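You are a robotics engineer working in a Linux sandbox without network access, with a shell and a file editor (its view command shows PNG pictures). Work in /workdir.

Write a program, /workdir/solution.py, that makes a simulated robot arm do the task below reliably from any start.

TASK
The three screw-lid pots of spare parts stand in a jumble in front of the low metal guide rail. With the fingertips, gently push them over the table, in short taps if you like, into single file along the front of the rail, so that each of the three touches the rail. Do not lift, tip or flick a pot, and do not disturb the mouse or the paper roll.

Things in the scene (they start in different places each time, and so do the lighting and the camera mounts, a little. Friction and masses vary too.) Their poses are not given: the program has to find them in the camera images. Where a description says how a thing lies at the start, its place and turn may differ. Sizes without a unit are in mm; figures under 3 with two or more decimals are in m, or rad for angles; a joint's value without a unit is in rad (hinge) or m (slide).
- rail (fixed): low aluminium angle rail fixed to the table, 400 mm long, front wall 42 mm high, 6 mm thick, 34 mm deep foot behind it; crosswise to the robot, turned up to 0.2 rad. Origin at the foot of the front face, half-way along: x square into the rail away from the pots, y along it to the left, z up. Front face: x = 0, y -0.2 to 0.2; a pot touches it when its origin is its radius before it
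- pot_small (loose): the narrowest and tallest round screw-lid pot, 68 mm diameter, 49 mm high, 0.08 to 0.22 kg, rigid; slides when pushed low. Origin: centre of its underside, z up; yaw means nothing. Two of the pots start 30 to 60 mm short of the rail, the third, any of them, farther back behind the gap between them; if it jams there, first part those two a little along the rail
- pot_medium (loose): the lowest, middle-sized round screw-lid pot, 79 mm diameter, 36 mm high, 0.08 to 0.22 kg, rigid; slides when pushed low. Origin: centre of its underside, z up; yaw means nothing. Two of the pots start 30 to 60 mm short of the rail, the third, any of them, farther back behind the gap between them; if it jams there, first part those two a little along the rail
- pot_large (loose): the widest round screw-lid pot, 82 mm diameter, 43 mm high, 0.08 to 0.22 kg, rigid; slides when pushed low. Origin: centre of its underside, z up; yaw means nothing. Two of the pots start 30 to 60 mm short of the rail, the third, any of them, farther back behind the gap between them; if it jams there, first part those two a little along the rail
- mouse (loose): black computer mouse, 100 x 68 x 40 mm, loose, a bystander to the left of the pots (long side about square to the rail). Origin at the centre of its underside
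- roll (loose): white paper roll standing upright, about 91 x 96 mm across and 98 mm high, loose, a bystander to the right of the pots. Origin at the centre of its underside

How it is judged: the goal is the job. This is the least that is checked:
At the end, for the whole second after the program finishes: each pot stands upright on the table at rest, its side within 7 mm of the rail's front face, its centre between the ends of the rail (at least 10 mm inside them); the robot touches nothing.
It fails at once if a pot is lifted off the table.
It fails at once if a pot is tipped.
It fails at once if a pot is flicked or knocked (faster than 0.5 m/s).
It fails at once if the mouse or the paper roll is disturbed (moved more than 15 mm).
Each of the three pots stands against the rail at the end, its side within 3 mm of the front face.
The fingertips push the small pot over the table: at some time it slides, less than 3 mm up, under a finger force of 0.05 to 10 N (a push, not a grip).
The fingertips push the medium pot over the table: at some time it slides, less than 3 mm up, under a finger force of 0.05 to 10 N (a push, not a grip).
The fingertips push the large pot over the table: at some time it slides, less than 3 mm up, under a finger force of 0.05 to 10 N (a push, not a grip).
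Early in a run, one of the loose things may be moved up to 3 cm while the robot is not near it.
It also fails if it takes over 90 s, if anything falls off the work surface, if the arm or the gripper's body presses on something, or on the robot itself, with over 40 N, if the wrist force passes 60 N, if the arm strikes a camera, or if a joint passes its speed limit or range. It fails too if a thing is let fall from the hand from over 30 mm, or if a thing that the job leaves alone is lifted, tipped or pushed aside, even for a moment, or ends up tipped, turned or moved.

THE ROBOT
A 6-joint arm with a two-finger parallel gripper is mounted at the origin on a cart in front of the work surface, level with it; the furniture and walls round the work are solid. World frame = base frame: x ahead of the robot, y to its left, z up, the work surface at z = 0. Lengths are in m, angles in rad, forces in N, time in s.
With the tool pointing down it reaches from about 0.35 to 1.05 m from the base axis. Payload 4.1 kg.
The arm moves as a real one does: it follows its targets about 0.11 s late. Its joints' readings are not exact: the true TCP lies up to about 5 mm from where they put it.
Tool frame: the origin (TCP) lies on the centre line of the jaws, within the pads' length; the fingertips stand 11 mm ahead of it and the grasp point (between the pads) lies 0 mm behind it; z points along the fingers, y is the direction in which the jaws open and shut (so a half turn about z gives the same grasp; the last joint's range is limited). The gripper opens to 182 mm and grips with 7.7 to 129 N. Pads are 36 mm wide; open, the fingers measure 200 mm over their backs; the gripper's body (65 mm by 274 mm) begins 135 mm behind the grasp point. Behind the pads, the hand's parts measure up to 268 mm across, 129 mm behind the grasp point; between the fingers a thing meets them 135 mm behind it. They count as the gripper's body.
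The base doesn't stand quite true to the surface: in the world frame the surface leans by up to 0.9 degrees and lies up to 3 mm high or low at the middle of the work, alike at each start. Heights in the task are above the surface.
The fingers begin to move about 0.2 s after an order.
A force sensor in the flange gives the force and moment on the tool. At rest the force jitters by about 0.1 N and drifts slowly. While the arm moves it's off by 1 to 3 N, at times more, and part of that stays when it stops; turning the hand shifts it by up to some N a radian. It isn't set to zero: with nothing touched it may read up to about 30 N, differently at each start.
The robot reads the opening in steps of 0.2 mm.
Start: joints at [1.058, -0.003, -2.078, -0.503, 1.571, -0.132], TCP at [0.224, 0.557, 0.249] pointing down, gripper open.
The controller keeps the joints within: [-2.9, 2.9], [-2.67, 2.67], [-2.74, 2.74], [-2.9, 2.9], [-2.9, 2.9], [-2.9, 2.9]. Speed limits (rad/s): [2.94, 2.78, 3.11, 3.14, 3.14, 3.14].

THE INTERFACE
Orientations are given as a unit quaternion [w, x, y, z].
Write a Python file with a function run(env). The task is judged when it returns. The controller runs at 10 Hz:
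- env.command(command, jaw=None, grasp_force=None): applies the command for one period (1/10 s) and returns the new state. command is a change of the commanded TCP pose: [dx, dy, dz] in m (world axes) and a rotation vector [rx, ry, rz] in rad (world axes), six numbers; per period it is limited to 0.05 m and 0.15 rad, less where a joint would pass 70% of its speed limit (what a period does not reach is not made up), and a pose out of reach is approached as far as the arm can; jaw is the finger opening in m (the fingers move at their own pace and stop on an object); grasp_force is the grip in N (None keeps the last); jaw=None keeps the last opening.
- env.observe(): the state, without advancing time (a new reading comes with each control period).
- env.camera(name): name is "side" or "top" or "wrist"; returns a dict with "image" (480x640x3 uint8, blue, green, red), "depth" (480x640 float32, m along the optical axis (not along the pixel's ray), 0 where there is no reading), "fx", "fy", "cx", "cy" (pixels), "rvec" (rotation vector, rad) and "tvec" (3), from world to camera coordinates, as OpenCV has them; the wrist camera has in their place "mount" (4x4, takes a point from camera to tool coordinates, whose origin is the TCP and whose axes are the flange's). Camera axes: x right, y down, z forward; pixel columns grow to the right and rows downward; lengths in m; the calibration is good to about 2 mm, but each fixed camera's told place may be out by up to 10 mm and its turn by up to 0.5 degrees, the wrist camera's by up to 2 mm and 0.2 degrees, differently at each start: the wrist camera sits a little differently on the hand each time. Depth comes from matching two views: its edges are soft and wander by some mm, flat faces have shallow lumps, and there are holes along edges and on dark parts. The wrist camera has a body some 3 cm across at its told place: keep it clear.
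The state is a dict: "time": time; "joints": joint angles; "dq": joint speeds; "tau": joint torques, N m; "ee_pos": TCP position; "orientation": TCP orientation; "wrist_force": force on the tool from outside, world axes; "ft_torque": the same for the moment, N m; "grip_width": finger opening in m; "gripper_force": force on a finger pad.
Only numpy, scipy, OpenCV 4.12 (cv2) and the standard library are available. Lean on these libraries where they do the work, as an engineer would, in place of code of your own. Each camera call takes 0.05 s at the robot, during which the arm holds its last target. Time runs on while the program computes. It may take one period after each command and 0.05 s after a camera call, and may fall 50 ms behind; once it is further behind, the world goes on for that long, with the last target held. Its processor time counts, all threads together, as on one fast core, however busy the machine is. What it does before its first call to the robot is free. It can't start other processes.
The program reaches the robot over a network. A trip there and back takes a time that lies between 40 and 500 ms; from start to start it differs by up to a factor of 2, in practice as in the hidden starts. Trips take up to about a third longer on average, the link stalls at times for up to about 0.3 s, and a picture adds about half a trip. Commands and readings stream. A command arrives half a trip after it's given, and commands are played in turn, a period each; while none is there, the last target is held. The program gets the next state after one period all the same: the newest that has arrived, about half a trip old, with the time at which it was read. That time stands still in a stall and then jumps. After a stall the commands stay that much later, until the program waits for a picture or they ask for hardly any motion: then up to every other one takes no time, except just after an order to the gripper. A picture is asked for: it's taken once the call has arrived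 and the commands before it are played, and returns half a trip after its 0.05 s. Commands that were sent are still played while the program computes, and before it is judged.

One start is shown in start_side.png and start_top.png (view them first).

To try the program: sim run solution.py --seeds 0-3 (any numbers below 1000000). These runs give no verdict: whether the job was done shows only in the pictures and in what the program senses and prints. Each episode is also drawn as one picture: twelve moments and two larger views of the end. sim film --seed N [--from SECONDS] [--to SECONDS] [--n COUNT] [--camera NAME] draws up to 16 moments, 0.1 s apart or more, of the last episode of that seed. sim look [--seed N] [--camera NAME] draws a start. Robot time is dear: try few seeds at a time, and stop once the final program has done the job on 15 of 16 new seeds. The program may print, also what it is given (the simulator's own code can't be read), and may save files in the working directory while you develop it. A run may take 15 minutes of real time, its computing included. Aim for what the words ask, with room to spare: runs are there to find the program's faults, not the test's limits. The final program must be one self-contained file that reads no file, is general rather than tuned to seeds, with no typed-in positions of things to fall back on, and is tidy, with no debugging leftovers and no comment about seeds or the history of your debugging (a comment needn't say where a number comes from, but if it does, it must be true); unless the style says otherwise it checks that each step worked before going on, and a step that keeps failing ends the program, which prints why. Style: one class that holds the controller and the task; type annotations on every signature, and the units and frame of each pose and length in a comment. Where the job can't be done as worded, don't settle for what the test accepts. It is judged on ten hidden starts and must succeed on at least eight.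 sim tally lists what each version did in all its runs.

View /workdir/start_side.png

View /workdir/start_top.png

```bash
cd /workdir; ls -la; sim --help; sim run --help; sim look --help; sim film --help; python3 -V; nproc
```

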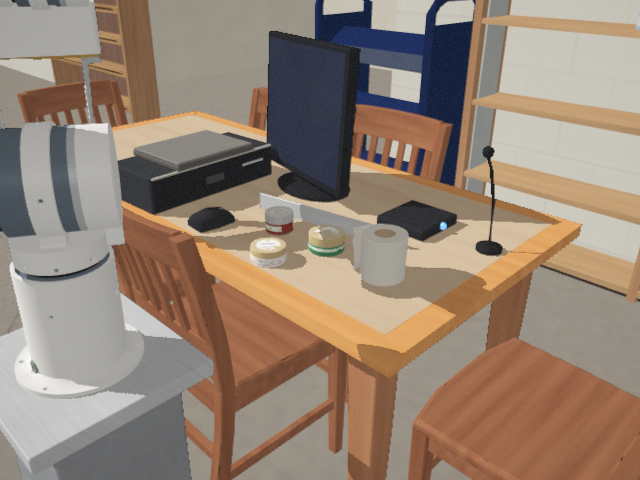

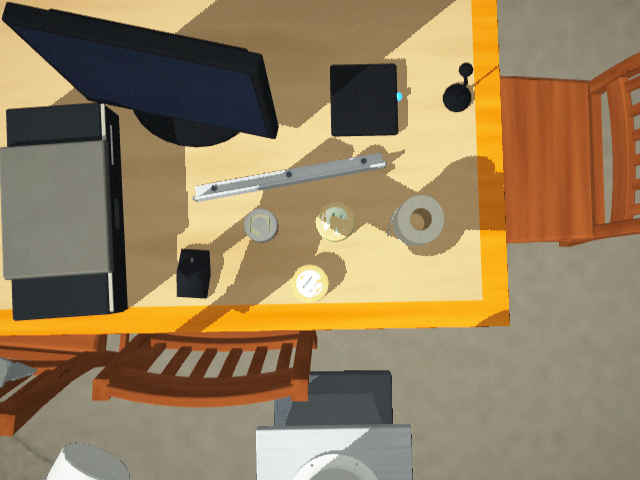

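```text
total 900
drwxr-xr-x  3 agent agent   4096 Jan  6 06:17 .
drwxr-xr-x 23 root  root    4096 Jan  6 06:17 ..
drwxr-xr-x  2 agent agent   4096 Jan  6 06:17 pics
-rw-r--r--  1 agent agent 446376 Jan  1  1970 start_side.png
-rw-r--r--  1 agent agent 460441 Jan  1  1970 start_top.png
usage: sim [-h] {run,look,film,tally} ...

positional arguments:
  {run,look,film,tally}

options:
  -h, --help            show this help message and exit
usage: sim run [-h] [--seeds SEEDS] [--film] program

positional arguments:
  program

options:
  -h, --help     show this help message and exit
  --seeds SEEDS
  --film
usage: sim look [-h] [--seed SEED] [--camera CAMERA]

options:
  -h, --help       show this help message and exit
  --seed SEED
  --camera CAMERA
usage: sim film [-h] [--seed SEED] [--from START] [--to STOP] [--n N]
                [--camera CAMERA]

options:
  -h, --help       show this help message and exit
  --seed SEED
  --from START
  --to STOP
  --n N
  --camera CAMERA
Python 3.13.15
4
```

```bash
cd /workdir; for s in 1 2 3 4 5 6; do sim look --seed $s --camera top; done; sim look --seed 1 --camera wrist; ls pics; sim tally
```

```text
picture: /workdir/pics/look_1.png
picture: /workdir/pics/look_2.png
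picture: /workdir/pics/look_3.png
picture: /workdir/pics/look_4.png
picture: /workdir/pics/look_5.png
picture: /workdir/pics/look_6.png
picture: /workdir/pics/look_7.png
look_1.png
look_2.png
look_3.png
look_4.png
look_5.png
look_6.png
look_7.png
no runs yet
```

```bash
cd /workdir; python3 -c "
import cv2,numpy as np
im=[cv2.imread(f'pics/look_{i}.png') for i in range(1,7)]
print(im[0].shape)
cv2.imwrite('m.png',np.vstack([np.hstack(im[:3]),np.hstack(im[3:])]))"
```

View /workdir/m.png

View /workdir/pics/look_7.png

```text
(480, 640, 3)
```

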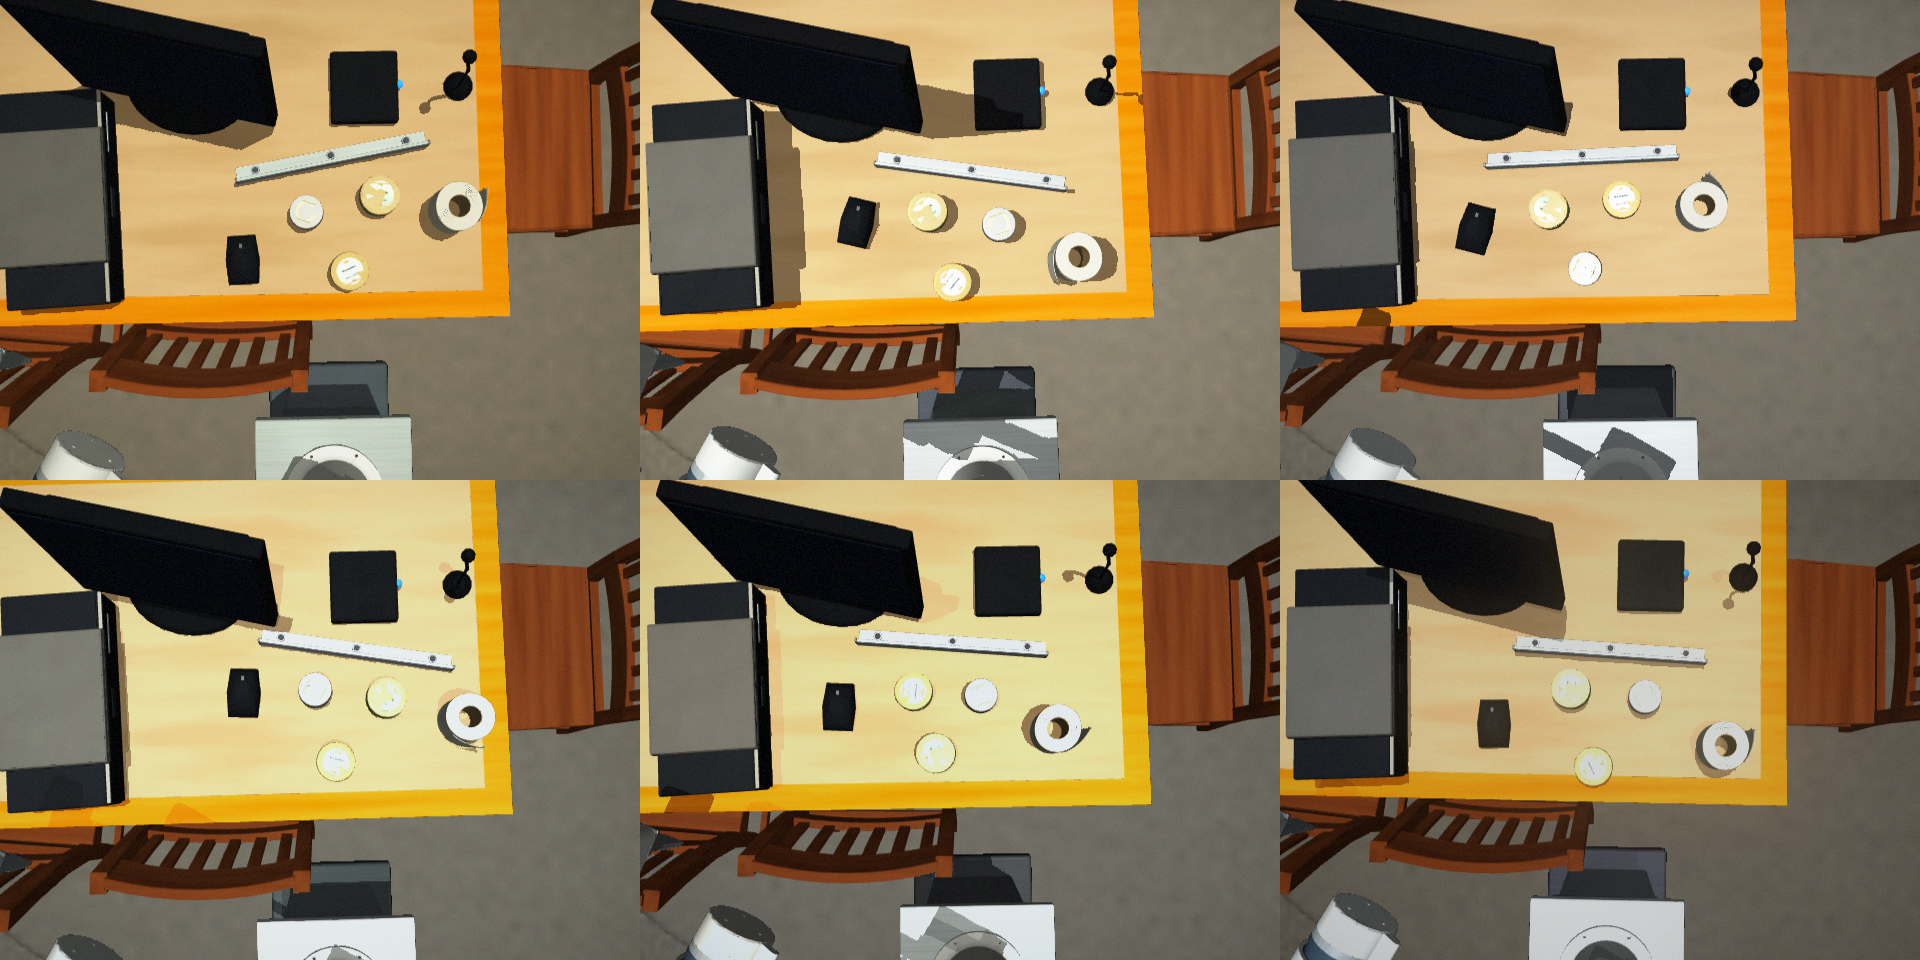

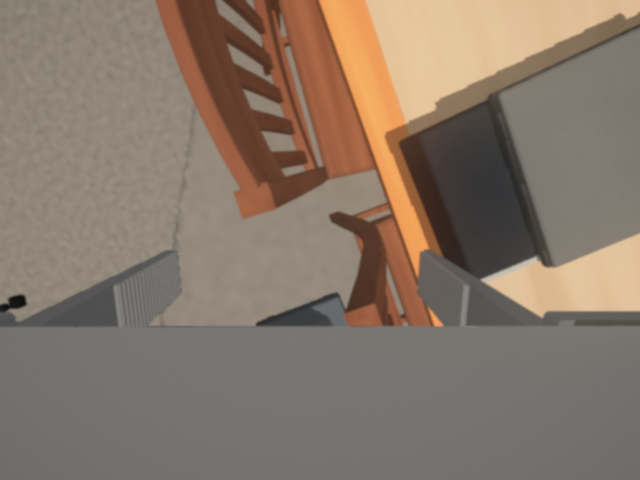

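```bash
cd /workdir; mkdir -p data; cat > probe.py <<'E'
import pickle,time,os,numpy as np
def run(env):
    s=env.observe(); print(s)
    d={'s':s}
    for n in ('top','side','wrist'):
        d[n]=env.camera(n); print(n,env.observe()['time'],{k:v for k,v in d[n].items() if k not in('image','depth')})
    d['top2']=env.camera('top')
    k=len(os.listdir('/workdir/data'))
    pickle.dump(d,open(f'/workdir/data/p{k}_{int(time.time()*1000)%100000}.pkl','wb'))
E
sim run probe.py --seeds 0-3; ls data
```

```text
seed 0: ran (2.97 s)
  peaks (forces smoothed over 0.04 s; joint_speed as a share of its limit): {'wrist_N': 0.03, 'joint_speed': 0.0}
  printed:
    {'time': 0.0, 'joints': array([ 1.05748716, -0.00295331, -2.07834489, -0.50316044,  1.57079603,
           -0.13151369]), 'dq': array([ 0.00107339, -0.00061949, -0.0021882 , -0.00187429, -0.00164156,
           -0.00012975]), 'tau': array([ 3.57875779e-01, -4.03623179e+01,  3.71792962e+01, -6.45126249e+00,
            1.54283431e-02,  1.62894865e-03]), 'ee_pos': array([0.22331028, 0.55640746, 0.24876665]), 'orientation': array([ 3.20543167e-04,  8.28428199e-01,  5.60094818e-01, -6.41811758e-04]), 'wrist_force': array([ 2.97137841,  5.43690494, -9.08933142]), 'ft_torque': array([ 0.13123348, -0.17080013, -0.05788472]), 'gripper_force': 0.0, 'grip_width': 0.182204}
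    top 0.3083 {'fx': 649.6584853823839, 'fy': 649.6584853823839, 'cx': 324.5155173386035, 'cy': 229.74192913347375, 'rvec': array([ 2.17055631, -2.1710943 ,  0.10367919]), 'tvec': array([0.03405597, 0.56415924, 1.30028233])}
    side 0.7167 {'fx': 582.9363076950559, 'fy': 582.9363076950559, 'cx': 318.27526356912136, 'cy': 233.2824419985837, 'rvec': array([ 1.86594776, -0.81836848,  0.50069602]), 'tvec': array([-0.36744381,  0.20436492,  0.96965428])}
    wrist 1.125 {'fx': 331.5932836986658, 'fy': 331.5932836986658, 'cx': 316.1372656237951, 'cy': 240.6231183521361, 'mount': array([[-9.05349318e-04, -9.77579229e-01, -2.10565981e-01,
             7.45196829e-02],
           [ 9.99999184e-01, -6.95239693e-04, -1.07185736e-03,
             1.30589725e-02],
           [ 9.01431662e-04, -2.10566779e-01,  9.77579060e-01,
            -2.32832617e-01],
           [ 0.00000000e+00,  0.00000000e+00,  0.00000000e+00,
             1.00000000e+00]])}
seed 1: ran (2.85 s)
  peaks (forces smoothed over 0.04 s; joint_speed as a share of its limit): {'wrist_N': 0.03, 'joint_speed': 0.0}
  printed:
    {'time': 0.0, 'joints': array([ 1.05749346, -0.00294753, -2.07835369, -0.50316672,  1.57079781,
           -0.13149701]), 'dq': array([-0.000426  ,  0.00043748, -0.00186841, -0.00106213,  0.00253076,
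            0.00176214]), 'tau': array([ 3.58798241e-01, -4.03678960e+01,  3.71814016e+01, -6.45063077e+00,
            2.01289997e-02,  3.88872613e-03]), 'ee_pos': array([0.22330485, 0.55640657, 0.24875937]), 'orientation': array([ 3.21606622e-04,  8.28431102e-01,  5.60090517e-01, -6.45918346e-04]), 'wrist_force': array([ 0.73392252, -5.37857854, -2.34907961]), 'ft_torque': array([-0.04486769,  0.0294235 , -0.0606343 ]), 'gripper_force': 0.0, 'grip_width': 0.182204}
    top 0.2833 {'fx': 649.6584853823839, 'fy': 649.6584853823839, 'cx': 324.5155173386035, 'cy': 229.74192913347375, 'rvec': array([ 2.16334457, -2.20522711,  0.07982681]), 'tvec': array([0.03147702, 0.52633159, 1.30629712])}
    side 0.65 {'fx': 582.9363076950559, 'fy': 582.9363076950559, 'cx': 318.27526356912136, 'cy': 233.2824419985837, 'rvec': array([ 1.90483371, -0.81865533,  0.50111762]), 'tvec': array([-0.38077397,  0.19377356,  0.97199571])}
    wrist 1.0583 {'fx': 331.5932836986658, 'fy': 331.5932836986658, 'cx': 316.1372656237951, 'cy': 240.6231183521361, 'mount': array([[-9.05349318e-04, -9.77579229e-01, -2.10565981e-01,
             7.45197461e-02],
           [ 9.99999184e-01, -6.95239693e-04, -1.07185736e-03,
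             1.30592690e-02],
           [ 9.01431662e-04, -2.10566779e-01,  9.77579060e-01,
            -2.32830173e-01],
           [ 0.00000000e+00,  0.00000000e+00,  0.00000000e+00,
             1.00000000e+00]])}
seed 2: ran (2.98 s)
  peaks (forces smoothed over 0.04 s; joint_speed as a share of its limit): {'wrist_N': 0.03, 'joint_speed': 0.0}
  printed:
    {'time': 0.0, 'joints': array([ 1.05750195, -0.00294731, -2.07834963, -0.50316103,  1.57079095,
           -0.13149195]), 'dq': array([-0.00069639, -0.00091626,  0.00136194, -0.00018959,  0.00148015,
           -0.00172406]), 'tau': array([ 3.57891061e-01, -4.03716457e+01,  3.71791300e+01, -6.45134730e+00,
            1.58143301e-02, -3.13677835e-03]), 'ee_pos': array([0.22330211, 0.55640773, 0.24876039]), 'orientation': array([ 3.25093938e-04,  8.28430140e-01,  5.60091940e-01, -6.45211006e-04]), 'wrist_force': array([-0.22461269, -1.88890452, -7.85222464]), 'ft_torque': array([ 0.07095223,  0.10647089, -0.02576237]), 'gripper_force': 0.0, 'grip_width': 0.182204}
    top 0.2833 {'fx': 649.6584853823839, 'fy': 649.6584853823839, 'cx': 324.5155173386035, 'cy': 229.74192913347375, 'rvec': array([ 2.13500391, -2.20085694,  0.09524297]), 'tvec': array([0.03900433, 0.54889922, 1.32753137])}
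    side 0.7167 {'fx': 582.9363076950559, 'fy': 582.9363076950559, 'cx': 318.27526356912136, 'cy': 233.2824419985837, 'rvec': array([ 1.86751443, -0.79192021,  0.49618117]), 'tvec': array([-0.36942646,  0.2325045 ,  0.9655283 ])}
    wrist 1.1417 {'fx': 331.5932836986658, 'fy': 331.5932836986658, 'cx': 316.1372656237951, 'cy': 240.6231183521361, 'mount': array([[-9.05349318e-04, -9.77579229e-01, -2.10565981e-01,
             7.45226113e-02],
           [ 9.99999184e-01, -6.95239693e-04, -1.07185736e-03,
             1.30625546e-02],
           [ 9.01431662e-04, -2.10566779e-01,  9.77579060e-01,
            -2.32828881e-01],
           [ 0.00000000e+00,  0.00000000e+00,  0.00000000e+00,
             1.00000000e+00]])}
seed 3: ran (2.68 s)
  peaks (forces smoothed over 0.04 s; joint_speed as a share of its limit): {'wrist_N': 0.03, 'joint_speed': 0.0}
  printed:
    {'time': 0.0, 'joints': array([ 1.05749584, -0.00294845, -2.07835593, -0.50316175,  1.5708063 ,
           -0.13150033]), 'dq': array([-0.00105346,  0.0011386 ,  0.00022041,  0.00024202, -0.00026198,
           -0.00121488]), 'tau': array([ 3.54330736e-01, -4.03779455e+01,  3.71781716e+01, -6.44657490e+00,
            1.78216727e-02, -6.82616807e-04]), 'ee_pos': array([0.2233    , 0.5564061 , 0.24875748]), 'orientation': array([ 3.19214946e-04,  8.28429507e-01,  5.60092873e-01, -6.50631535e-04]), 'wrist_force': array([2.62566223, 0.12381601, 0.50766498]), 'ft_torque': array([-0.00520492, -0.03424924, -0.00962538]), 'gripper_force': 0.0, 'grip_width': 0.182204}
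    top 0.25 {'fx': 649.6584853823839, 'fy': 649.6584853823839, 'cx': 324.5155173386035, 'cy': 229.74192913347375, 'rvec': array([ 2.16485819, -2.19205531,  0.08347798]), 'tvec': array([0.02416724, 0.5429252 , 1.32918458])}
    side 0.5917 {'fx': 582.9363076950559, 'fy': 582.9363076950559, 'cx': 318.27526356912136, 'cy': 233.2824419985837, 'rvec': array([ 1.9070335 , -0.76416557,  0.53465619]), 'tvec': array([-0.37662482,  0.18543853,  0.9793494 ])}
    wrist 0.9333 {'fx': 331.5932836986658, 'fy': 331.5932836986658, 'cx': 316.1372656237951, 'cy': 240.6231183521361, 'mount': array([[-9.05349318e-04, -9.77579229e-01, -2.10565981e-01,
             7.45206493e-02],
           [ 9.99999184e-01, -6.95239693e-04, -1.07185736e-03,
             1.30601969e-02],
           [ 9.01431662e-04, -2.10566779e-01,  9.77579060e-01,
            -2.32830966e-01],
           [ 0.00000000e+00,  0.00000000e+00,  0.00000000e+00,
             1.00000000e+00]])}
4 run
p0_48154.pkl
p1_48453.pkl
p2_48591.pkl
p3_50154.pkl
```

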